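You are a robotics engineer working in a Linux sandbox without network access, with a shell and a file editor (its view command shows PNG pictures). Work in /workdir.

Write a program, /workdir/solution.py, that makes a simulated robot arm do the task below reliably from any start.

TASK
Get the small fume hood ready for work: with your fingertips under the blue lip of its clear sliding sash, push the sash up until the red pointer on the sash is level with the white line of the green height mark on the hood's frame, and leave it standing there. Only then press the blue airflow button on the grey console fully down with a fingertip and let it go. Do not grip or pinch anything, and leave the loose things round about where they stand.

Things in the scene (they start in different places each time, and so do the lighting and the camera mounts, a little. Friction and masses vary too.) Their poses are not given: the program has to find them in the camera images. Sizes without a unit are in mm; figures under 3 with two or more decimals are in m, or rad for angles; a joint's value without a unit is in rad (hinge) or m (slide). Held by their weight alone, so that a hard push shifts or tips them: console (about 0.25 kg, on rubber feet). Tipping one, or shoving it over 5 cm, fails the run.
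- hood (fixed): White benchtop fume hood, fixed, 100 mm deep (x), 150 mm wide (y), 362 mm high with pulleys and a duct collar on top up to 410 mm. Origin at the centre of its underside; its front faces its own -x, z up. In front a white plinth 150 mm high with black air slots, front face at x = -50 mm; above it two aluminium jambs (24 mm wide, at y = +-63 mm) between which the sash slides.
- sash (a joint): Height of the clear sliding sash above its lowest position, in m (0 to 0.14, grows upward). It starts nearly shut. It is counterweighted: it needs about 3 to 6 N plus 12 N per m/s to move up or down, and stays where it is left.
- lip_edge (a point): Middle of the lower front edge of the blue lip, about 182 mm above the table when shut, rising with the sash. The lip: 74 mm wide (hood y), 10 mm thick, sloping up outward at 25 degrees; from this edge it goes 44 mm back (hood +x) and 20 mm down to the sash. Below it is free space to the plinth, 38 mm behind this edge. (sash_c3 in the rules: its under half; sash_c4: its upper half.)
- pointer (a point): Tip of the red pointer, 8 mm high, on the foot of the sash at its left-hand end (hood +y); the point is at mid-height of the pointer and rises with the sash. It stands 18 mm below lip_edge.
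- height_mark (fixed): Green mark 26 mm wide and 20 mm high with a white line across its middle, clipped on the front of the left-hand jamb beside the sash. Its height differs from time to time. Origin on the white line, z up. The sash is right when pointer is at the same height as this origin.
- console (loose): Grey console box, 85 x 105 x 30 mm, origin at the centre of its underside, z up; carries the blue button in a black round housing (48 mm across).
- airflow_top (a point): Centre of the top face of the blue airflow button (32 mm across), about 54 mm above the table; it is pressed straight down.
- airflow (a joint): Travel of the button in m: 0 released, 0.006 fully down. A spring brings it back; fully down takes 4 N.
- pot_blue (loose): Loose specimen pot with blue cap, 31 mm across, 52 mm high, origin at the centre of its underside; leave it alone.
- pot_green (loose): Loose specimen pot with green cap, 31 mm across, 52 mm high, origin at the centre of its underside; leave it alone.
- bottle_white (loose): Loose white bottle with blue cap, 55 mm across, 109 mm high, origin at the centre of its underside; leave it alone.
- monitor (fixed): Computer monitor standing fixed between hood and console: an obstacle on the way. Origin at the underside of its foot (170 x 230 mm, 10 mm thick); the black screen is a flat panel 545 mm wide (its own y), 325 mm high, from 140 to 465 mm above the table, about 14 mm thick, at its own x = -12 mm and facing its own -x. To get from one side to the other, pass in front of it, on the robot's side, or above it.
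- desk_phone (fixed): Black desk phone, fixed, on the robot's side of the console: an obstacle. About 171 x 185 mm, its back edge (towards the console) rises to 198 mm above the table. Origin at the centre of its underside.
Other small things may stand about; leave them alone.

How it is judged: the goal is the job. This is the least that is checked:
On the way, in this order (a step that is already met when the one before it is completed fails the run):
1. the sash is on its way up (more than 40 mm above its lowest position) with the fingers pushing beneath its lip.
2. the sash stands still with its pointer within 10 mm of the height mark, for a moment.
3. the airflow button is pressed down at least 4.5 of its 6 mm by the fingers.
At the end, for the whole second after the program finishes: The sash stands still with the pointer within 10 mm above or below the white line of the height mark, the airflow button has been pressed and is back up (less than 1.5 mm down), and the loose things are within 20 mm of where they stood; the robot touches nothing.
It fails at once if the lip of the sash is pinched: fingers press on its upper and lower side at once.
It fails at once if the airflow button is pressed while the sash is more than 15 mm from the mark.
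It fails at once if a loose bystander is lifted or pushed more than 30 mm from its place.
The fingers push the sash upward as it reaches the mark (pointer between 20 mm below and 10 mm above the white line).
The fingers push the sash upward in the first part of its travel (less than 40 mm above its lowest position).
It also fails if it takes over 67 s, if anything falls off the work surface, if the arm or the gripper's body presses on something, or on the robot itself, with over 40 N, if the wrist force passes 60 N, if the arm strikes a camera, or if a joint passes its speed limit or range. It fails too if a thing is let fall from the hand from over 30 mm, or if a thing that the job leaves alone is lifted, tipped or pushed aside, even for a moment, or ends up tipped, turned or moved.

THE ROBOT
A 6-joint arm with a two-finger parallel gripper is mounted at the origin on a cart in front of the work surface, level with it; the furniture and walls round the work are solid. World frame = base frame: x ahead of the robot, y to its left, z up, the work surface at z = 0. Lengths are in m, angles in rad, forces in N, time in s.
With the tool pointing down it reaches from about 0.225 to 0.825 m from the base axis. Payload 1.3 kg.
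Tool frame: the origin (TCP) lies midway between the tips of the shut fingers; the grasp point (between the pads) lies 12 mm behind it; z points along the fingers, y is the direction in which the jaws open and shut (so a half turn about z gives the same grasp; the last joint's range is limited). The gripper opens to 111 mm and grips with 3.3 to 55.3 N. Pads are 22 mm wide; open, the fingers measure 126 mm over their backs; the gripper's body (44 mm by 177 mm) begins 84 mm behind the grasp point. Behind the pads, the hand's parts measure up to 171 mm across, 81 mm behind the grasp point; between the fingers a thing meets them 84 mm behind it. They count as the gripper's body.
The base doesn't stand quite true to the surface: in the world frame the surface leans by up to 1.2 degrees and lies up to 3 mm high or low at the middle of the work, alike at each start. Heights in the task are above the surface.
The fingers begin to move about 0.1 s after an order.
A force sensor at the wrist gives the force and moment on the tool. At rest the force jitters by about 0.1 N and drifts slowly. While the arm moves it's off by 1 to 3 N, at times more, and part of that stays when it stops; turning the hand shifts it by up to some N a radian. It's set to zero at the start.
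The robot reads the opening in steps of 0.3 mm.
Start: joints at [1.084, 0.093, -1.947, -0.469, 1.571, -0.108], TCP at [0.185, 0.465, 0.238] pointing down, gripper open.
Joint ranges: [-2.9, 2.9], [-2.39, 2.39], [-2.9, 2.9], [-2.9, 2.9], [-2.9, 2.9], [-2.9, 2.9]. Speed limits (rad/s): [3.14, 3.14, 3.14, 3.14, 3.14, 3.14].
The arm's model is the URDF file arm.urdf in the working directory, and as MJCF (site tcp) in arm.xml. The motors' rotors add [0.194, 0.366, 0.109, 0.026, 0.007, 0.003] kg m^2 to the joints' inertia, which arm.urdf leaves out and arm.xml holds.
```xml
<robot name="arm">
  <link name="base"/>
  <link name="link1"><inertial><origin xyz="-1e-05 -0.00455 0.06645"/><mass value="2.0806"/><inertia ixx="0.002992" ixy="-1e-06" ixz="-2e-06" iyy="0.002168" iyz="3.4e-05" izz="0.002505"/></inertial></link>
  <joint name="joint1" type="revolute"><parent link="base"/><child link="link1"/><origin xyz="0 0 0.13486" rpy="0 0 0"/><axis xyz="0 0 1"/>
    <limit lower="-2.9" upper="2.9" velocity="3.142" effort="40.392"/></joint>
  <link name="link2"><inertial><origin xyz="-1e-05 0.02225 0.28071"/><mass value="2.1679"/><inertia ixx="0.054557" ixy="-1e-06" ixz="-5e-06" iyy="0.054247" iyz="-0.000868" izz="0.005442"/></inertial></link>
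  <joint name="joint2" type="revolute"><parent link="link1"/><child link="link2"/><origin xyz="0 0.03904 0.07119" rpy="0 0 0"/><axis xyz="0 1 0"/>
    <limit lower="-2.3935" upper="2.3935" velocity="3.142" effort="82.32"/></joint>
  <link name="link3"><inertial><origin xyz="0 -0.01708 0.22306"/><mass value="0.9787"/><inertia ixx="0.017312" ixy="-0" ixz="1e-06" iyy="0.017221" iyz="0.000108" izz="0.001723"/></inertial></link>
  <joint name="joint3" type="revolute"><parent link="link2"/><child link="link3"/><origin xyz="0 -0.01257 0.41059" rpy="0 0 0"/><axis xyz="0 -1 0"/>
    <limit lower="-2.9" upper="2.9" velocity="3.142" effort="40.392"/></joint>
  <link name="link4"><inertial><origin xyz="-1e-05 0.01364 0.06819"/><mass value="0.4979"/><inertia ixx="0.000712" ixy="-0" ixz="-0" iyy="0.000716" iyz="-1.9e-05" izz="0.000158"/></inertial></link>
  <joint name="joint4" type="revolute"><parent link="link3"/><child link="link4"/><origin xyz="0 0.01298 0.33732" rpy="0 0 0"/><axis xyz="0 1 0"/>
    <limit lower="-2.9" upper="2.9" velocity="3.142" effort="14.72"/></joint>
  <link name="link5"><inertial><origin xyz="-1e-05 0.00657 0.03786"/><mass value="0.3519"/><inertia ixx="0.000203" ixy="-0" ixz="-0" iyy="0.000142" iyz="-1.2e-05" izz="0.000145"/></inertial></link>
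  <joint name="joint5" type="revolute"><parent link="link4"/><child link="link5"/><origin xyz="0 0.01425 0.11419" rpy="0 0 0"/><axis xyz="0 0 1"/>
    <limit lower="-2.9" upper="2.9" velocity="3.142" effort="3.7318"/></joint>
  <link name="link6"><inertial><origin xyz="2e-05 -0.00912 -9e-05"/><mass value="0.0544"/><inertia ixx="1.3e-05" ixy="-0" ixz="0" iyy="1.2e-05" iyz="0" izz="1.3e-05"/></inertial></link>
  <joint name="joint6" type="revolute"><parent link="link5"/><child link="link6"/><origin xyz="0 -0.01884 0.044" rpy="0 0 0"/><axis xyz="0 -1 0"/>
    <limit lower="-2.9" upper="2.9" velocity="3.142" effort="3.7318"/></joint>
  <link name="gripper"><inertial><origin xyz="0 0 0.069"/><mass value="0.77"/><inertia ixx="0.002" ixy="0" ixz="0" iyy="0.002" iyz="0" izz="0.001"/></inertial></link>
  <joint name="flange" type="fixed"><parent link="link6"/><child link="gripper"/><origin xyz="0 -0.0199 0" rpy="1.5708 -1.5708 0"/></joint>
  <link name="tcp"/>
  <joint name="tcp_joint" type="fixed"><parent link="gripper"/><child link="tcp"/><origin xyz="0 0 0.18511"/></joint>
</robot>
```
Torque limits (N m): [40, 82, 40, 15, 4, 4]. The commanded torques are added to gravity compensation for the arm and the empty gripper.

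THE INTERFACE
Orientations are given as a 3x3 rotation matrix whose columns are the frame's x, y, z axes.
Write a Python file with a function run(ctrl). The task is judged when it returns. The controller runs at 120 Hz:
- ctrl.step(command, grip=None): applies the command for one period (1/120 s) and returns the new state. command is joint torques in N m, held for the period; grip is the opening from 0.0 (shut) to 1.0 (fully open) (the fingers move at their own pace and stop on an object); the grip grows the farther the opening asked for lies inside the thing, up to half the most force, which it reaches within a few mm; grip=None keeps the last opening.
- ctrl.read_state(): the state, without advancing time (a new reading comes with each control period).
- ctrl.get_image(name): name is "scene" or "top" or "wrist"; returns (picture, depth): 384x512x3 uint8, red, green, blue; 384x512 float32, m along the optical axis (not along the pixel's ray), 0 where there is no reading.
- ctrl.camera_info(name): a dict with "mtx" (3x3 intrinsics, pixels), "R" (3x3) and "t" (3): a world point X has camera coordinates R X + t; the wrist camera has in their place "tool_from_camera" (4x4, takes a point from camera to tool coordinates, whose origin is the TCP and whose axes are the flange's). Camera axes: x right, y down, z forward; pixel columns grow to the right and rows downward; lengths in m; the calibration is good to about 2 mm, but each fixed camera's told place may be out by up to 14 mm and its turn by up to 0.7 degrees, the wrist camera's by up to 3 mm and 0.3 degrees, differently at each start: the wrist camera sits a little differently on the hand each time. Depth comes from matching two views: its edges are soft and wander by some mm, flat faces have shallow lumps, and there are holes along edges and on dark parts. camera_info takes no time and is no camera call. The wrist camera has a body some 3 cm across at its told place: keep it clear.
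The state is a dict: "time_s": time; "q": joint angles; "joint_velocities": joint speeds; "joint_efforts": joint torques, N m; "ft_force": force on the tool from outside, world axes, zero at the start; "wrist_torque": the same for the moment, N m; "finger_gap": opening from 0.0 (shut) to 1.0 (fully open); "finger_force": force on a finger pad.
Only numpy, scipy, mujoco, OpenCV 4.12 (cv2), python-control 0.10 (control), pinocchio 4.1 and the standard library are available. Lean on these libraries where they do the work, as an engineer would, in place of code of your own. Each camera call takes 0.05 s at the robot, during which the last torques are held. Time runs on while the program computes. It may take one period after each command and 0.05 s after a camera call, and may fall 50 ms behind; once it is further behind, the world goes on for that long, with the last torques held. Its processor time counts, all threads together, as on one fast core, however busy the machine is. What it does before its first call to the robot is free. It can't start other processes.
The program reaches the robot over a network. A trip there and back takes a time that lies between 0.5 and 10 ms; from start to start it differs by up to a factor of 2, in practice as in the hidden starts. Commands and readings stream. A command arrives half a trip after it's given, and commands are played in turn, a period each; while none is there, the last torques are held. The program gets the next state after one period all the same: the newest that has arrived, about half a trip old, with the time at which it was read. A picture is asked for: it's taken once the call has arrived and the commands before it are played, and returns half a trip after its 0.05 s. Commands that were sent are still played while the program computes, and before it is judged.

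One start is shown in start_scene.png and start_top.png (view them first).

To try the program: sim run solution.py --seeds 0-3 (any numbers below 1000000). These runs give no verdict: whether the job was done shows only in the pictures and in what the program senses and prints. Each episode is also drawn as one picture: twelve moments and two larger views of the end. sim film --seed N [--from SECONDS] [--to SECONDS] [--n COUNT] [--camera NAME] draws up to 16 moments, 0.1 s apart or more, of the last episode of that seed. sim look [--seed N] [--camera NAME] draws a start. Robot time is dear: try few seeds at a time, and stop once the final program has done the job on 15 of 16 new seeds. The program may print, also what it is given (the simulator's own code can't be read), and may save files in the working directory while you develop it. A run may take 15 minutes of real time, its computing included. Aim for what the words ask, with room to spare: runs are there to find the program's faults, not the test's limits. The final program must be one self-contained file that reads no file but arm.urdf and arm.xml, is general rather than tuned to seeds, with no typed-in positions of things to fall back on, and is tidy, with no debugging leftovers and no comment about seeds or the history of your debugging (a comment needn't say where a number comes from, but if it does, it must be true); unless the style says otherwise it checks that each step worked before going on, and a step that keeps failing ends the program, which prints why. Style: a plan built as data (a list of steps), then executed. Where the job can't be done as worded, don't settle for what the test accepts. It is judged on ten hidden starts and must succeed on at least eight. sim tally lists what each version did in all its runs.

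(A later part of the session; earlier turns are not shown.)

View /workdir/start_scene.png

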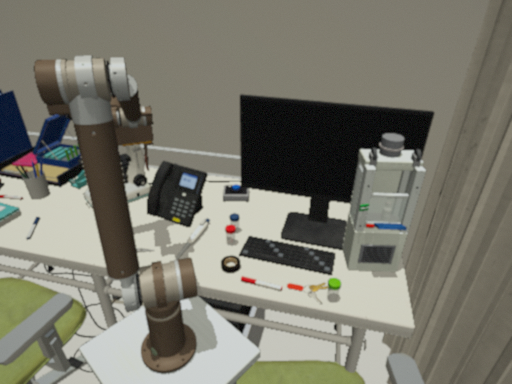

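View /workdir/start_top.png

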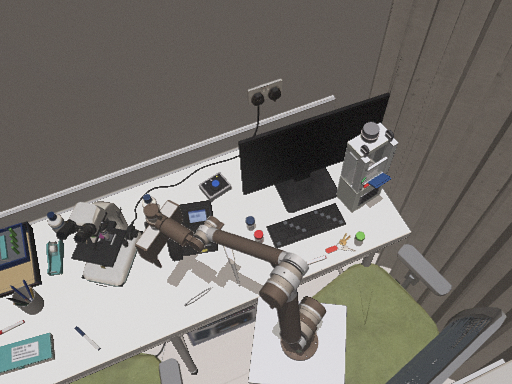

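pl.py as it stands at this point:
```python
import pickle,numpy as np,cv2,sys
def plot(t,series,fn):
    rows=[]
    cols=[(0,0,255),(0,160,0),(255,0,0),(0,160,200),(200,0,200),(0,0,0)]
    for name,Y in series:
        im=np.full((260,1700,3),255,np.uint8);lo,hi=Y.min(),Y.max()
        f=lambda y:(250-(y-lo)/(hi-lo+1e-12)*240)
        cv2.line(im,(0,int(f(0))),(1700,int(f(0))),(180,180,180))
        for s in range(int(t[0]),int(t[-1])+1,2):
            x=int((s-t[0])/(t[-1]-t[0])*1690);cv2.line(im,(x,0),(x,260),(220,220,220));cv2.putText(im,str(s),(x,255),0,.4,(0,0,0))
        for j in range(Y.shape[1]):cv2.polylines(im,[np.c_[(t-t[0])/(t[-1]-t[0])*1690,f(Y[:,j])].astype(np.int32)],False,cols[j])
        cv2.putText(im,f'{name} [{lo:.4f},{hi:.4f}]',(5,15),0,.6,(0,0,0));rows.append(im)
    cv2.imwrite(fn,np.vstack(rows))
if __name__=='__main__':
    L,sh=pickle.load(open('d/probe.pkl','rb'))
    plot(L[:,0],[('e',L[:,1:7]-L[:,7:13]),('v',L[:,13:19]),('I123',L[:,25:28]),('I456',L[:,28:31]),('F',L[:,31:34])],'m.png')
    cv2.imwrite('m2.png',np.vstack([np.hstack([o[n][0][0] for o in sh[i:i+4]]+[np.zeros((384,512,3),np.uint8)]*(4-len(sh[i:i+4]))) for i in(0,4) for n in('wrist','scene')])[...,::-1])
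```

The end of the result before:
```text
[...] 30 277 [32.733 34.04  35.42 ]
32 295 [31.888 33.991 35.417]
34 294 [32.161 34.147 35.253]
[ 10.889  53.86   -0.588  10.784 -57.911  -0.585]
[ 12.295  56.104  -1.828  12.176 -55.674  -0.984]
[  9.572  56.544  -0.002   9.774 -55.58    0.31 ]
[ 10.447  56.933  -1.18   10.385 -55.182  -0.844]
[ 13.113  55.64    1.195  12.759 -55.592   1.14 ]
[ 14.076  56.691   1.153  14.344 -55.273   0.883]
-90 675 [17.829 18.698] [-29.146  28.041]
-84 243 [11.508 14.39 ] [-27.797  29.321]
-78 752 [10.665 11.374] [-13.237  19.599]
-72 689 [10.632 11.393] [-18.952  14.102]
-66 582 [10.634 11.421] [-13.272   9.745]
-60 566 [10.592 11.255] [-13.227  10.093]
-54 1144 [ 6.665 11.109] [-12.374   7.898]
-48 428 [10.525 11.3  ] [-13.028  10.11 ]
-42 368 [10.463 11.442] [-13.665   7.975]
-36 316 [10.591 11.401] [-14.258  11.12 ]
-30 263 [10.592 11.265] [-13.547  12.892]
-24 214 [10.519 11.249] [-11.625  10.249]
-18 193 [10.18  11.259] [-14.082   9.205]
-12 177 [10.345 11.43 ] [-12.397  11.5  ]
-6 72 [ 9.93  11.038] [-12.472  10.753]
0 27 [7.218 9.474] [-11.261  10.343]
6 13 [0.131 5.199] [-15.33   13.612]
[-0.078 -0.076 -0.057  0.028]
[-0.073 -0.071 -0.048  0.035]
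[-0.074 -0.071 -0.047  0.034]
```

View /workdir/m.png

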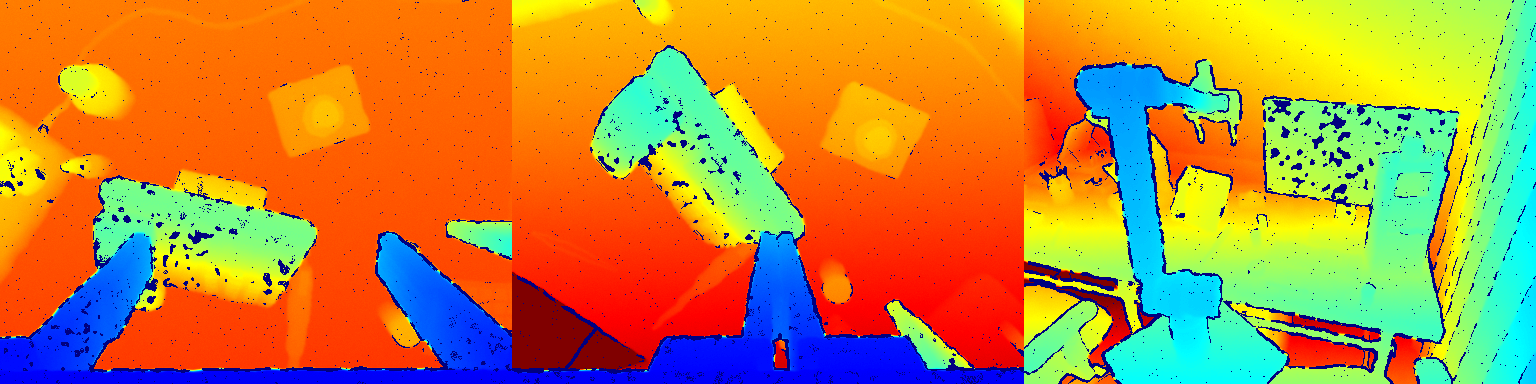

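```bash
cd /workdir; cat > solution.py <<'E'
"""Raise the fume hood's sash to its height mark, then press the airflow button.

The fixed cameras give rough places and a point cloud of obstacles; the wrist camera
gives the fine measurements. The job is the list PLAN at the end of this file.
"""
import os
from dataclasses import dataclass
from typing import Callable, Optional

import cv2
import mujoco
import numpy as np
from scipy.interpolate import CubicSpline
from scipy.spatial import cKDTree
from scipy.spatial.transform import Rotation

DT = 1 / 120
UP = np.array([0.0, 0.0, 1.0])
OPEN, SHUT = 1.0, 0.0

# Sizes of the things (m).
LIP_HEIGHT_SHUT = 0.182
LIP_WIDTH = 0.074
LIP_OVERHANG = 0.038
LIP_SLOPE = np.radians(25)
LIP_ABOVE_POINTER = 0.018
POINTER_HALF_HEIGHT = 0.004
SASH_TRAVEL = 0.14
BUTTON_HEIGHT = 0.054
BUTTON_RADIUS = 0.016
BUTTON_TRAVEL = 0.006
FINGER_HALF_WIDTH = 0.011

# How the job is done.
PUSH_PITCH = np.radians(22)   # a little flatter than the lip, so that the tips touch first
PUSH_INSET = 0.021            # the tips' upper edge goes this far behind the lip's edge
PUSH_GAP = 0.012              # room between tips and lip on the way in and out
PUSH_PAUSE = 0.016            # the first stroke stops this far below the mark
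LEVEL_AIM = 0.002             # strokes go on until the pointer is this near the mark
LEVEL_OK = 0.005              # and this is accepted
PRESS_FORCE = 8.0             # N, twice what the button needs
PRESS_HOVER = 0.015
PRESS_STANDOFF = 0.26
AMPLE_ROOM = 0.045            # clearance beyond this earns no preference
LEAST_ROOM = 0.012


class StepFailed(Exception):
    """A step did not work; the plan may try it again."""


class Abort(Exception):
    """It is not safe or not possible to go on."""


def require(condition, why):
    if not condition:
        raise StepFailed(why)


def heading(angle):
    return np.array([np.cos(angle), np.sin(angle), 0.0])


def azimuth(vector):
    return np.arctan2(vector[1], vector[0])


def tool_rotation(yaw, pitch):
    """Fingers pointing towards yaw and down by pitch; jaws level, camera on top."""
    z = heading(yaw) * np.cos(pitch) - UP * np.sin(pitch)
    y = heading(yaw - np.pi / 2)
    return np.column_stack([np.cross(y, z), y, z])


# ------------------------------------------------------------------ arm model

class Model:
    """Kinematics, dynamics and a rough hull of the arm."""

    JOINT_MARGIN = 0.08
    CAPSULES = [  # body, end, end, radius
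        ("link2", (0, 0.02, 0.1), (0, 0.02, 0.38), 0.045),
        ("link3", (0, -0.06, 0), (0, 0.06, 0), 0.055),
        ("link3", (0, -0.017, 0.05), (0, -0.017, 0.3), 0.028),
        ("link4", (0, -0.06, 0), (0, 0.02, 0), 0.033),
        ("link4", (0, 0.014, 0), (0, 0.014, 0.13), 0.033),
        ("link6", (0, 0.045, 0), (0, -0.01, 0), 0.032),
        ("gripper", (0, -0.072, 0.025), (0, 0.072, 0.025), 0.03),
        ("gripper", (0, -0.072, 0.07), (0, 0.072, 0.07), 0.03),
        ("gripper", (0.04, 0, 0.02), (0.076, -0.006, 0.02), 0.022),  # wrist camera
    ]
    FINGERS = ("gripper", (0, 0, 0.1), (0, 0, 0.175), 0.018)

    def __init__(self):
        beside = os.path.join(os.path.dirname(os.path.abspath(__file__)), "arm.xml")
        self.m = mujoco.MjModel.from_xml_path(beside if os.path.exists(beside) else "arm.xml")
        self.d = mujoco.MjData(self.m)
        self.hulls = {False: self._spheres(self.CAPSULES),
                      True: self._spheres(self.CAPSULES + [self.FINGERS])}

    def _spheres(self, capsules):
        rows = []
        for body, a, b, radius in capsules:
            count = int(np.linalg.norm(np.subtract(b, a)) / (0.7 * radius)) + 2
            rows += [(self.m.body(body).id, c, radius) for c in np.linspace(a, b, count)]
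        return [np.array(column) for column in zip(*rows)]

    def pose(self, q):
        self.d.qpos[:] = q
        mujoco.mj_kinematics(self.m, self.d)
        return self.d.site_xpos[0].copy(), self.d.site_xmat[0].reshape(3, 3).copy()

    def hull(self, q, fingers):
        """Centres and radii of spheres that cover the arm."""
        self.pose(q)
        body, local, radii = self.hulls[fingers]
        turned = np.einsum("nij,nj->ni", self.d.xmat[body].reshape(-1, 3, 3), local)
        return self.d.xpos[body] + turned, radii

    def inertia_and_gravity(self, q):
        self.d.qpos[:] = q
        mujoco.mj_forward(self.m, self.d)
        inertia = np.zeros((6, 6))
        mujoco.mj_fullM(self.m, self.d, inertia)
        return inertia, self.d.qfrc_bias.copy()

    def solve(self, position, rotation, guess):
        """Joint angles for a tool pose, by Newton steps from guess."""
        q = np.array(guess, float)
        jacobian = np.zeros((6, 6))
        for _ in range(60):
            p, r = self.pose(q)
            error = np.r_[position - p, cv2.Rodrigues(rotation @ r.T)[0].ravel()]
            if np.abs(error).max() < 2e-5:
                require(np.all(np.abs(q) < self.m.jnt_range[:, 1] - self.JOINT_MARGIN),
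                        "the pose needs a joint at the end of its range")
                return q
            mujoco.mj_comPos(self.m, self.d)
            mujoco.mj_jacSite(self.m, self.d, jacobian[:3], jacobian[3:], 0)
            change = np.linalg.solve(jacobian.T @ jacobian + 1e-5 * np.eye(6), jacobian.T @ error)
            q += change * min(1.0, 0.3 / np.abs(change).max())
        raise StepFailed("the pose is out of reach")

    def line(self, q, position, rotation, spacing=0.015):
        """Joint angles along a straight tool path from the pose of q."""
        p, r = self.pose(q)
        turn = Rotation.from_matrix(rotation @ r.T).as_rotvec()
        count = int(max(np.linalg.norm(position - p), 0.15 * np.linalg.norm(turn)) / spacing) + 2
        path = [q]
        for u in np.linspace(0, 1, count)[1:]:
            between = Rotation.from_rotvec(u * turn).as_matrix() @ r
            path.append(self.solve(p + u * (position - p), between, path[-1]))
        return np.array(path)

    def tucked(self, angle):
        """Hand down, high and near the base: the posture for swinging across the bench."""
        q = self.solve(np.array([0.35, 0.05, 0.35]), tool_rotation(0, np.pi / 2),
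                       [0, -0.3, -2.0, -0.2, 1.57, 0])
        q[0] = angle - azimuth(self.pose(q)[0])
        return q


class Obstacles:
    """Clearance between the arm and a point cloud standing on the bench."""

    def __init__(self, model, points):
        self.model = model
        self.tree = cKDTree(points)

    def room(self, path, fingers=False):
        hulls = [self.model.hull(q, fingers) for q in path]
        centres, radii = (np.concatenate(part) for part in zip(*hulls))
        distance = self.tree.query(centres, distance_upper_bound=0.15)[0]
        return float(np.min(np.minimum(distance, centres[:, 2]) - radii))

    def room_through(self, postures):
        """Clearance, fingers included, for joint moves through the postures."""
        return self.room(np.vstack([np.linspace(a, b, int(np.abs(b - a).max() / 0.06) + 2)
                                    for a, b in zip(postures, postures[1:])]), fingers=True)


# ------------------------------------------------------------------ motion

class Robot:
    """Joint PID with inertia and friction feed-forward, and guarded moves."""

    KP = np.array([320.0, 560.0, 240.0, 60.0, 20.0, 10.0])
    KD = np.array([19.0, 36.0, 12.0, 2.4, 0.6, 0.12])
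    KI = 4.0 * KP
    INTEGRAL_LIMIT = np.array([5.0, 9.0, 5.0, 2.5, 1.8, 0.4])
    TORQUE_LIMIT = np.array([25.0, 40.0, 25.0, 9.0, 3.0, 3.0])
    DRY = np.array([1.7, 3.76, 1.64, 0.55, 0.116, 0.123])
    DRY_PER_LOAD = np.array([0.0, 0.21, 0.16, 0.2, 0.12, 0.0])
    VISCOUS = np.array([1.14, 1.6, 0.89, 0.75, 0.36, 0.41])
    JOINT_SPEED = 1.2
    LAG_LIMIT = 0.1

    def __init__(self, ctrl, model):
        self.ctrl, self.model = ctrl, model
        self.state = ctrl.read_state()
        self.target = self.state["q"].copy()
        self.integral = np.zeros(6)
        self.force = np.zeros(3)
        self.grip = OPEN

    def pose(self):
        return self.model.pose(self.state["q"])

    def _send(self, torque):
        self.state = self.ctrl.step(np.clip(torque, -self.TORQUE_LIMIT, self.TORQUE_LIMIT), self.grip)
        self.force += 0.2 * (self.state["ft_force"] - self.force)

    def _track(self, q, speed=np.zeros(6), acceleration=np.zeros(6)):
        self.target = q
        error = q - self.state["q"]
        if np.abs(error).max() > self.LAG_LIMIT:
            raise Abort("the arm does not follow its path; it may be blocked")
        inertia, gravity = self.model.inertia_and_gravity(self.state["q"])
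        dry = self.DRY + self.DRY_PER_LOAD * np.abs(gravity)
        friction = 0.9 * dry * np.tanh(speed / 0.004) + self.VISCOUS * speed
        self.integral = np.clip(self.integral + self.KI * error * DT,
                                -self.INTEGRAL_LIMIT, self.INTEGRAL_LIMIT)
        self._send(inertia @ acceleration + friction + self.integral + self.KP * error
                   + self.KD * (speed - self.state["joint_velocities"]))

    def hold(self, seconds):
        for _ in range(round(seconds / DT)):
            self._track(self.target)

    def rest(self, seconds=0.1):
        """Stand on joint friction alone, which is safe however long the program computes."""
        self.integral[:] = 0
        for _ in range(round(seconds / DT)):
            self._send(-self.KD * self.state["joint_velocities"])
        self._send(np.zeros(6))

    def _follow(self, path, seconds, force_limit):
        """Run the path; stop and return False if the force on the tool changes by force_limit."""
        spline = CubicSpline(np.linspace(0, 1, len(path)), path)
        u = np.linspace(0, 1, round(seconds / DT) + 1)[1:]
        s = 10 * u**3 - 15 * u**4 + 6 * u**5
        rate = (30 * u**2 * (1 - u)**2 / seconds)[:, None]
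        rate_change = (60 * u * (1 - u) * (1 - 2 * u) / seconds**2)[:, None]
        speeds = spline(s, 1) * rate
        accelerations = spline(s, 1) * rate_change + spline(s, 2) * rate**2
        tare = self.force.copy()
        for reference in zip(spline(s), speeds, accelerations):
            self._track(*reference)
            if np.linalg.norm(self.force - tare) > force_limit:
                return False
        return True

    def _seconds(self, path):
        """Shortest duration that keeps every joint under JOINT_SPEED."""
        steepest = np.abs(np.diff(path, axis=0)).max() * (len(path) - 1)
        return max(0.6, 1.875 * steepest / self.JOINT_SPEED)

    def move_through(self, postures):
        for q in postures:
            path = np.array([self.target, q])
            if not self._follow(path, self._seconds(path), force_limit=20.0):
                raise Abort("the hand met something on the way")

    def move_line(self, position, rotation, speed, force_limit=15.0):
        """Straight tool move with the given peak speed; False if force stopped it."""
        length = np.linalg.norm(position - self.model.pose(self.target)[0])
        path = self.model.line(self.target, position, rotation)
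        return self._follow(path, max(self._seconds(path), 1.875 * length / speed), force_limit)

    def move_free(self, position, rotation, speed):
        if not self.move_line(position, rotation, speed):
            raise Abort("the hand met something on the way")

    def settle(self, tolerance=0.0015, patience=1.0):
        """Hold until the tool is at its target; return the distance left."""
        goal = self.model.pose(self.target)[0]
        for _ in range(round(patience / 0.1)):
            self.hold(0.1)
            off = np.linalg.norm(self.pose()[0] - goal)
            if off < tolerance:
                break
        return off

    def look(self, camera):
        self.rest(0.15)
        picture, depth = self.ctrl.get_image(camera)
        self.rest(0.0)
        info = self.ctrl.camera_info(camera)
        if camera == "wrist":
            p, r = self.pose()
            mount = np.asarray(info["tool_from_camera"])
            rotation, origin = r @ mount[:3, :3], p + r @ mount[:3, 3]
        else:
            rotation = np.asarray(info["R"]).T
            origin = -rotation @ info["t"]
        return View(picture, depth, np.asarray(info["mtx"]), rotation, origin)


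# ------------------------------------------------------------------ perception

class View:
    """A picture with a world point and a colour class for each pixel."""

    def __init__(self, picture, depth, mtx, rotation, origin):
        row, col = np.indices(depth.shape)
        rays = np.dstack([(col - mtx[0, 2]) / mtx[0, 0], (row - mtx[1, 2]) / mtx[1, 1],
                          np.ones(depth.shape)])
        self.points = (rays * depth[..., None]) @ rotation.T + origin
        self.depth, self.valid, self.focal = depth, depth > 0, mtx[0, 0]
        hue, saturation, self.value = cv2.split(cv2.cvtColor(picture, cv2.COLOR_RGB2HSV))
        lit = self.value > 30
        self.blue = lit & (hue >= 98) & (hue <= 120) & (saturation > 90)
        self.green = lit & (hue >= 52) & (hue <= 88) & (saturation > 80)
        self.red = lit & ((hue >= 172) | (hue <= 7)) & (saturation > 140)

    def blobs(self, colour, least=8):
        """Masks of the connected patches of a colour, where there is depth."""
        count, labels, stats, _ = cv2.connectedComponentsWithStats(colour.astype(np.uint8))
        masks = ((labels == i) & self.valid for i in range(1, count)
                 if stats[i, cv2.CC_STAT_AREA] >= least)
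        return [mask for mask in masks if mask.sum() >= least]

    def within(self, centre, radius):
        """Mask of the points near the vertical line through centre."""
        offset = self.points[..., :2] - centre[:2]
        return self.valid & (np.hypot(offset[..., 0], offset[..., 1]) < radius)

    def solid_points(self, cell=0.01):
        """Thinned cloud of what stands above the bench, without stray points at depth edges."""
        kernel = np.ones((3, 3), np.uint8)
        nearest = cv2.erode(np.where(self.valid, self.depth, np.float32(99)), kernel)
        smooth = cv2.dilate(self.depth, kernel) - nearest < 0.03 * self.depth
        points = self.points[self.valid & smooth & self.within(np.zeros(3), 1.1)]
        points = points[(points[:, 2] > 0.03) & (points[:, 2] < 1.0)]
        cells = np.floor(points / cell).astype(np.int64) + 500
        _, first, count = np.unique(cells @ [1_000_000, 1000, 1], return_index=True, return_counts=True)
        return points[first[count >= 2]]


def find_lip(view):
    """Middle of the blue patch at the lip's height that has the green mark above it."""
    for blob in sorted(view.blobs(view.blue, 25), key=lambda mask: -mask.sum()):
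        centre = np.median(view.points[blob], axis=0)
        if not -0.04 < centre[2] - LIP_HEIGHT_SHUT < SASH_TRAVEL + 0.02:
            continue
        rise = view.points[view.green & view.within(centre, 0.12), 2] - centre[2]
        if np.sum((rise > -0.05) & (rise < SASH_TRAVEL + 0.02)) >= 5:
            return centre
    return None


def find_front(view, lip):
    """A point on the plinth's front face and the level direction into the hood."""
    height = view.points[..., 2]
    xy = view.points[view.within(lip, 0.06) & (height > 0.035) & (height < 0.135), :2]
    require(len(xy) > 60, "the hood's plinth is not in view")
    keep = np.ones(len(xy), bool)
    for _ in range(4):
        middle = xy[keep].mean(axis=0)
        normal = np.linalg.eigh(np.cov(xy[keep].T))[1][:, 0]
        off = np.abs((xy - middle) @ normal)
        keep = off < max(0.003, 3 * np.median(off))
    inward = normal * np.sign((middle - lip[:2]) @ normal)
    return np.r_[middle, 0], np.r_[inward, 0]


def find_button(view):
    """Top of the blue disc at the button's height that has the dark console round it."""
    best, best_score = None, 0.45
    for blob in view.blobs(view.blue):
        points = view.points[blob]
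        centre = np.median(points, axis=0)
        area = np.sum((view.depth[blob] / view.focal)**2) / (np.pi * BUTTON_RADIUS**2)
        if abs(centre[2] - BUTTON_HEIGHT) > 0.035 or not 0.2 < area < 2.0:
            continue
        ring = view.within(centre, 0.038) & ~view.within(centre, 0.02) & ~view.blue
        drop = centre[2] - view.points[ring, 2]
        dark = view.value[ring] < 0.75 * np.median(view.value[blob])
        score = np.sum(dark & (drop > -0.005) & (drop < 0.035)) / max(1, np.sum(drop > -0.03))
        if score > best_score:
            top = np.percentile(points[:, 2], 65)
            best, best_score = np.r_[points[points[:, 2] > top - 0.004, :2].mean(axis=0), top], score
    return best


@dataclass
class Hood:
    lip_edge: np.ndarray
    inward: np.ndarray
    gap: float = 0.0   # height of the white line above the pointer

    def coordinates(self, view):
        """Each pixel's distance behind the hood's front and to the left of the lip's middle."""
        offset = view.points - self.lip_edge
        return offset @ self.inward - LIP_OVERHANG, offset @ np.cross(UP, self.inward)

    def heights(self, view):
        """Heights of the pointer and of the mark's white line."""
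        behind, left = self.coordinates(view)
        near = view.valid & (np.abs(behind) < 0.018) & (left > LIP_WIDTH / 2 - 0.008) & (left < 0.11)
        height = view.points[..., 2]
        pointer, mark = view.red & near, view.green & near
        require(pointer.sum() > 25, "the red pointer is not in view")
        require(mark.sum() > 100, "the green mark is not in view")
        outline = cv2.convexHull(cv2.findNonZero(
            cv2.morphologyEx(mark.astype(np.uint8), cv2.MORPH_OPEN, np.ones((2, 2), np.uint8))))
        inside = cv2.fillConvexPoly(np.zeros(mark.shape, np.uint8), outline, 1)
        line = (cv2.erode(inside, np.ones((5, 5), np.uint8)) > 0) & ~view.green & near
        require(line.sum() > 20, "the mark's white line is not in view")
        pointer_top = np.percentile(height[pointer], 80)
        return pointer_top - POINTER_HALF_HEIGHT, float(np.median(height[line]))


def measure_hood(view, lip):
    """The hood as the wrist camera sees it, given the middle of the lip's blue patch."""
    face, inward = find_front(view, lip)
    hood = Hood(lip + ((face - lip) @ inward - LIP_OVERHANG) * inward, inward)
    behind, left = hood.coordinates(view)
    blue = view.blue & view.within(lip, 0.07) & (np.abs(view.points[..., 2] - lip[2]) < 0.02)
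    sides = np.percentile(left[blue], [1, 99])
    require(abs(np.ptp(sides) - LIP_WIDTH) < 0.015
            and abs(np.percentile(behind[blue], 2) + LIP_OVERHANG) < 0.008,
            "the blue patch does not have the lip's shape")
    hood.lip_edge += sides.mean() * np.cross(UP, inward)
    pointer, line = hood.heights(view)
    hood.lip_edge[2], hood.gap = pointer + LIP_ABOVE_POINTER, line - pointer
    return hood


# ------------------------------------------------------------------ the job

class Job:
    """What is known so far, and the actions that the plan is made of."""

    def __init__(self, ctrl, model):
        self.model = model
        self.robot = Robot(ctrl, model)
        self.clouds = []   # for each fixed camera: (points, where it saw the lip and the button)
        self.obstacles = self.hood = self.button = self.rotation = None

    def _register(self, landmark=None, place=None):
        """Merge the fixed cameras' clouds, each shifted to put its landmark at the true place."""
        self.obstacles = Obstacles(self.model, np.vstack(
            [points if seen.get(landmark) is None else points + place - seen[landmark]
             for points, seen in self.clouds]))

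    def _roomiest(self, options, room_for):
        """Of (rotation, penalty) options, the rotation with the best clearance less penalty."""
        best, best_score, best_room = None, -np.inf, 0.0
        for rotation, penalty in sorted(options, key=lambda option: option[1]):
            if AMPLE_ROOM - penalty <= best_score:
                break
            try:
                room = room_for(rotation)
            except StepFailed:
                continue
            score = min(room, AMPLE_ROOM) - penalty
            if room > LEAST_ROOM and score > best_score:
                best, best_score, best_room = rotation, score, room
        require(best is not None, "no hand posture keeps clear of the things round about")
        self.rotation = best
        return f"clearance {1e3 * best_room:.0f} mm"

    def _route(self, position, rotation):
        """Postures from here to a tool pose, swinging across with the hand tucked in."""
        leave = self.model.tucked(azimuth(self.model.pose(self.robot.target)[0]))
        arrive = self.model.tucked(azimuth(position))
        return [leave, arrive, self.model.line(arrive, position, rotation, spacing=0.06)[-1]]

    def _travel(self, position, rotation):
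        route = self._route(position, rotation)
        room = self.obstacles.room_through([self.robot.target] + route)
        require(room > LEAST_ROOM, "the way across the bench is blocked")
        self.robot.move_through(route)
        require(self.robot.settle(0.004) < 0.01, "the hand did not arrive")
        return f"clearance {1e3 * room:.0f} mm"

    def survey(self):
        centres, radii = self.model.hull(self.robot.state["q"], fingers=True)
        self.clouds, lips, buttons = [], [], []
        for camera in ("scene", "top"):
            view = self.robot.look(camera)
            points = view.solid_points()
            distance, nearest = cKDTree(centres).query(points)
            is_arm = (distance < np.maximum(radii[nearest] + 0.05, 0.085)) \
                | (np.hypot(points[:, 0], points[:, 1]) < 0.16)
            seen = {"lip": find_lip(view), "button": find_button(view)}
            self.clouds.append((points[~is_arm], seen))
            lips += [(view, seen["lip"])] if seen["lip"] is not None else []
            buttons += [seen["button"]] if seen["button"] is not None else []
        require(lips, "the sash's lip is not in view")
        require(buttons, "the airflow button is not in view")
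        require(np.linalg.norm(buttons[0] - buttons[-1]) < 0.08, "the cameras disagree on the button")
        self.hood = Hood(np.mean([lip for _, lip in lips], axis=0), find_front(*lips[0])[1])
        self.button = np.mean(buttons, axis=0)
        self._register()
        return f"lip near {self.hood.lip_edge.round(3)}, button near {self.button.round(3)}"

    # The sash

    def _viewpoint(self, rotation):
        """Tool position from which lip, plinth and the highest mark are all in view."""
        position = self.hood.lip_edge - 0.09 * heading(azimuth(rotation[:, 2]))
        return np.r_[position[:2], LIP_HEIGHT_SHUT + 0.07]

    def _under_lip(self, rotation):
        """Tool position at which the tips' upper edge touches the lip's underside."""
        contact = self.hood.lip_edge + PUSH_INSET * (self.hood.inward - np.tan(LIP_SLOPE) * UP)
        return contact - FINGER_HALF_WIDTH * rotation[:, 0]

    def _before_lip(self, position):
        return position - (PUSH_INSET + 0.025) * self.hood.inward

    def _hood_rotations(self, favourite):
        yaw = azimuth(self.hood.inward)
        return [(tool_rotation(yaw + np.radians(turn), PUSH_PITCH), 3e-4 * abs(turn - favourite))
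                for turn in range(-30, 11, 5)]

    def go_to_hood(self):
        self.robot.rest()
        self._roomiest(self._hood_rotations(favourite=-15), lambda rotation: self.obstacles.room_through(
            self._route(self._viewpoint(rotation), rotation)[1:]))
        self.view_pose = self._viewpoint(self.rotation), self.rotation
        return self._travel(*self.view_pose)

    def measure_sash(self):
        view = self.robot.look("wrist")
        lip = find_lip(view)
        require(lip is not None, "the wrist camera does not see the lip")
        self.hood = measure_hood(view, lip)
        require(-LEVEL_OK < self.hood.gap < SASH_TRAVEL + LEVEL_OK, "the mark cannot be reached by pushing up")
        self._register("lip", np.r_[lip[:2], min(lip[2], LIP_HEIGHT_SHUT + 0.01)])
        return (f"lip edge at {self.hood.lip_edge.round(3)}, hood turned "
                f"{np.degrees(azimuth(self.hood.inward)):.0f} deg, pointer {1e3 * self.hood.gap:.1f} mm low")

    def reach_under_lip(self):
        def room_for(rotation):
            low = self._under_lip(rotation) - PUSH_GAP * UP
            high = low + (self.hood.gap + PUSH_GAP) * UP
            path = [self.robot.target]
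            for corner in (self._before_lip(low), low, high, self._before_lip(high)):
                path += list(self.model.line(path[-1], corner, rotation, spacing=0.03))
            return self.obstacles.room(path)

        report = self._roomiest(self._hood_rotations(favourite=0), room_for)
        below = self._under_lip(self.rotation) - PUSH_GAP * UP
        self.robot.grip = SHUT
        self.robot.move_free(self._before_lip(below), self.rotation, speed=0.14)
        require(self.robot.settle() < 0.005, "the hand did not arrive before the lip")
        require(self.robot.state["finger_gap"] < 0.03, "the fingers did not shut")
        entered = self.robot.move_line(below, self.rotation, speed=0.06, force_limit=7.0)
        require(entered and self.robot.settle() < 0.005, "the fingertips did not get under the lip")
        return report

    def raise_sash(self):
        goal = self._under_lip(self.rotation) + max(self.hood.gap - PUSH_PAUSE, 0.0) * UP
        speed = 0.06
        for _ in range(5):
            moved = self.robot.move_line(goal, self.rotation, speed, force_limit=20.0)
            require(moved, "the sash is too hard to move")
            self.robot.hold(0.15)
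            reached = self.robot.pose()[0][2]
            pointer, line = self.hood.heights(self.robot.look("wrist"))
            self.hood.gap = line - pointer
            require(self.hood.gap < PUSH_PAUSE + 0.015, "the sash did not rise with the fingers")
            if self.hood.gap < LEVEL_AIM:
                break
            goal, speed = np.r_[goal[:2], reached + self.hood.gap], 0.018
        require(self.hood.gap < LEVEL_OK, "the pointer stays below the mark")
        return f"pointer {1e3 * self.hood.gap:.1f} mm low"

    def back_off_lip(self):
        below = self.robot.pose()[0] - PUSH_GAP * UP
        self.robot.move_free(below, self.rotation, speed=0.04)
        behind_edge = (below - self.hood.lip_edge) @ self.hood.inward
        self.robot.move_free(below - max(behind_edge + 0.04, 0.005) * self.hood.inward, self.rotation, speed=0.1)
        self.robot.grip = OPEN
        self.robot.move_free(*self.view_pose, speed=0.12)
        require(self.robot.settle(0.004) < 0.01, "the hand did not get back from the lip")

    def confirm_sash(self):
        pointer, line = self.hood.heights(self.robot.look("wrist"))
        require(abs(line - pointer) < LEVEL_OK, f"the pointer stands {1e3 * (line - pointer):.1f} mm low")
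        return f"pointer {1e3 * (line - pointer):.1f} mm low"

    # The button

    def _over_button(self, rotation, distance):
        return self.button - distance * rotation[:, 2]

    def _choose_press_rotation(self):
        """Roll and slight lean of the downward hand that keep the arm clear while it presses."""
        def room_for(rotation):
            high = self.model.line(start, self._over_button(rotation, PRESS_STANDOFF), rotation, spacing=0.1)[-1]
            descent = self.model.line(high, self.button - BUTTON_TRAVEL * UP, rotation, spacing=0.04)
            return min(self.obstacles.room(descent), self.obstacles.room(descent[:-2], fingers=True))

        toward = azimuth(self.button)
        start = self.model.tucked(toward)
        leans = [(0, 0)] + [(lean, side) for lean in (6, 12) for side in range(0, 360, 60)]
        options = []
        for lean, side in leans:
            tilt = Rotation.from_rotvec(np.radians(lean) * heading(toward + np.radians(side))).as_matrix()
            options += [(tilt @ tool_rotation(toward + np.radians(roll), np.pi / 2),
                         1e-3 * lean + 3e-5 * abs(roll)) for roll in (0, -30, 30, -60, 60)]
        return self._roomiest(options, room_for)

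    def go_to_console(self):
        self.robot.rest()
        self._register("button", self.button)
        self._choose_press_rotation()
        self.robot.grip = SHUT
        return self._travel(self._over_button(self.rotation, PRESS_STANDOFF), self.rotation)

    def _sight_button(self, tolerance):
        button = find_button(self.robot.look("wrist"))
        require(button is not None, "the wrist camera does not see the button")
        require(np.linalg.norm(button - self.button) < tolerance, "the button is not where it was")
        return button

    def measure_button(self):
        self.button = self._sight_button(tolerance=0.06)
        self._register("button", self.button)
        return f"button at {self.button.round(3)}, {self._choose_press_rotation()}"

    def close_in_on_button(self):
        self.robot.move_free(self._over_button(self.rotation, PRESS_STANDOFF), self.rotation, speed=0.15)
        self.robot.move_free(self._over_button(self.rotation, 0.12), self.rotation, speed=0.18)
        self.robot.settle(0.003)
        self.button = self._sight_button(tolerance=0.015)
        return f"button at {self.button.round(3)}"

    def press_button(self):
        self.robot.move_free(self.button + PRESS_HOVER * UP, self.rotation, speed=0.12)
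        require(self.robot.settle() < 0.005, "the fingertips did not arrive over the button")
        self.robot.hold(0.2)
        tare = self.robot.force.copy()
        self.robot.move_line(self.button - (BUTTON_TRAVEL + 0.016) * UP, self.rotation,
                             speed=0.016, force_limit=PRESS_FORCE)
        self.robot.hold(0.25)
        force = (self.robot.force - tare)[2]
        depth = self.button[2] - self.robot.pose()[0][2]
        require(force > 0.75 * PRESS_FORCE and abs(depth - BUTTON_TRAVEL) < 0.006,
                f"the button was not felt to bottom out ({force:.1f} N at {1e3 * depth:.1f} mm)")
        return f"{force:.1f} N at {1e3 * depth:.1f} mm below the button's top"

    def let_button_go(self):
        self.robot.integral[:] = 0
        if not self.robot.move_line(self.button + PRESS_HOVER * UP, self.rotation, speed=0.05, force_limit=30.0):
            raise Abort("the hand is caught at the console")
        self.robot.move_free(self._over_button(self.rotation, 0.12), self.rotation, speed=0.15)
        require(self.robot.settle(0.003) < 0.01, "the hand did not get back from the button")

    def confirm_button(self):
        shift = self._sight_button(tolerance=0.015) - self.button
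        require(shift[2] > -0.0025, "the button has not come back up")
        return f"button within {1e3 * np.linalg.norm(shift):.1f} mm of where it was"


@dataclass
class Step:
    name: str
    action: Callable                      # raises StepFailed unless it worked
    tries: int = 2
    recover: Optional[Callable] = None    # done after a failure
    resume_at: Optional[str] = None       # where to go on after a failure, if not at this step


PLAN = [
    Step("survey the bench", Job.survey, tries=3),
    Step("go to the hood", Job.go_to_hood),
    Step("measure the sash", Job.measure_sash, tries=3),
    Step("reach under the lip", Job.reach_under_lip, recover=Job.back_off_lip, resume_at="measure the sash"),
    Step("raise the sash", Job.raise_sash, recover=Job.back_off_lip, resume_at="measure the sash"),
    Step("back off the lip", Job.back_off_lip, tries=1),
    Step("confirm the sash", Job.confirm_sash, resume_at="measure the sash"),
    Step("go to the console", Job.go_to_console),
    Step("measure the button", Job.measure_button, tries=3),
    Step("close in on the button", Job.close_in_on_button),
    Step("press the button", Job.press_button, recover=Job.let_button_go, resume_at="close in on the button"),
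    Step("let the button go", Job.let_button_go, tries=1),
    Step("confirm the button", Job.confirm_button, tries=3),
]


def execute(plan, job):
    names = [step.name for step in plan]
    failures = dict.fromkeys(names, 0)
    index = 0
    while index < len(plan):
        step = plan[index]
        try:
            report = step.action(job) or "done"
            print(f"{job.robot.state['time_s']:5.1f} s  {step.name}: {report}")
            index += 1
        except StepFailed as why:
            print(f"{job.robot.state['time_s']:5.1f} s  {step.name} FAILED: {why}")
            failures[step.name] += 1
            if step.recover:
                step.recover(job)
            if failures[step.name] >= step.tries:
                raise Abort(f"could not {step.name}: {why}") from why
            index = names.index(step.resume_at or step.name)


def run(ctrl):
    job = Job(ctrl, Model())
    try:
        execute(PLAN, job)
        print("The sash is at its mark and the airflow button has been pressed.")
    except (Abort, StepFailed) as why:
        print(f"Stopped: {why}")
    job.robot.rest(0.3)
E
cat > off.py <<'E'
import pickle,glob,time,numpy as np,solution as S,cv2
np.set_printoptions(precision=3,suppress=True,linewidth=150)
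class C:
    def __init__(s,o):s.o=o
    def read_state(s):return s.o['s']
    def step(s,*a):return s.o['s']
    def get_image(s,n):return s.o[n][0]
    def camera_info(s,n):return s.o[n][1]
def T(f,*a):
    t=time.process_time();r=f(*a);print('   ',f.__name__,r,f'{time.process_time()-t:.2f}s')
def show(j):
    R=j.rotation;print('      z',R[:,2],'x',R[:,0])
for f in sorted(glob.glob('d/g*.pkl')):
    o=pickle.load(open(f,'rb'));j=S.Job(C(o),S.Model());print(f);T(j.survey);print('   ',[(len(p),s) for p,s in j.clouds],np.degrees(S.azimuth(j.hood.inward)))
    def mt(r):j.robot.target=r[-1];print('      ',r[-1])
    j.robot.move_through=mt;j.robot.settle=lambda *a:0
    T(j.go_to_hood);show(j);T(j.go_to_console);T(j._choose_press_rotation);show(j)
L,sh=pickle.load(open('d/probe.pkl','rb'))
for o in sh:
    v=S.Robot(C(o),S.Model()).look('wrist');l=S.find_lip(v);print(l,S.find_button(v))
    if l is not None:print(S.measure_hood(v,l))
E
OMP_NUM_THREADS=1 python off.py
```

```text
d/g0_1026.pkl
    survey lip near [ 0.554 -0.234  0.18 ], button near [0.526 0.413 0.048] 0.29s
    [(14181, {'lip': array([ 0.561, -0.245,  0.186]), 'button': None}), (22550, {'lip': array([ 0.548, -0.222,  0.174]), 'button': array([0.526, 0.413, 0.048])})] 46.275404553042435
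       [-1.023  0.295 -2.175 -0.904  2.758 -1.565]
    go_to_hood clearance 72 mm 0.04s
      z [ 0.792  0.481 -0.375] x [0.32  0.194 0.927]
Traceback (most recent call last):
  File "/workdir/off.py", line 17, in <module>
    T(j.go_to_hood);show(j);T(j.go_to_console);T(j._choose_press_rotation);show(j)
                            ~^^^^^^^^^^^^^^^^^
  File "/workdir/off.py", line 10, in T
    t=time.process_time();r=f(*a);print('   ',f.__name__,r,f'{time.process_time()-t:.2f}s')
                            ~^^^^
  File "/workdir/solution.py", line 614, in go_to_console
    return self._travel(self._over_button(self.rotation, PRESS_STANDOFF), self.rotation)
           ~~~~~~~~~~~~^^^^^^^^^^^^^^^^^^^^^^^^^^^^^^^^^^^^^^^^^^^^^^^^^^^^^^^^^^^^^^^^^
  File "/workdir/solution.py", line 474, in _travel
    require(room > LEAST_ROOM, "the way across the bench is blocked")
    ~~~~~~~^^^^^^^^^^^^^^^^^^^^^^^^^^^^^^^^^^^^^^^^^^^^^^^^^^^^^^^^^^
  File "/workdir/solution.py", line 58, in require
    raise StepFailed(why)
solution.StepFailed: the way across the bench is blocked
```

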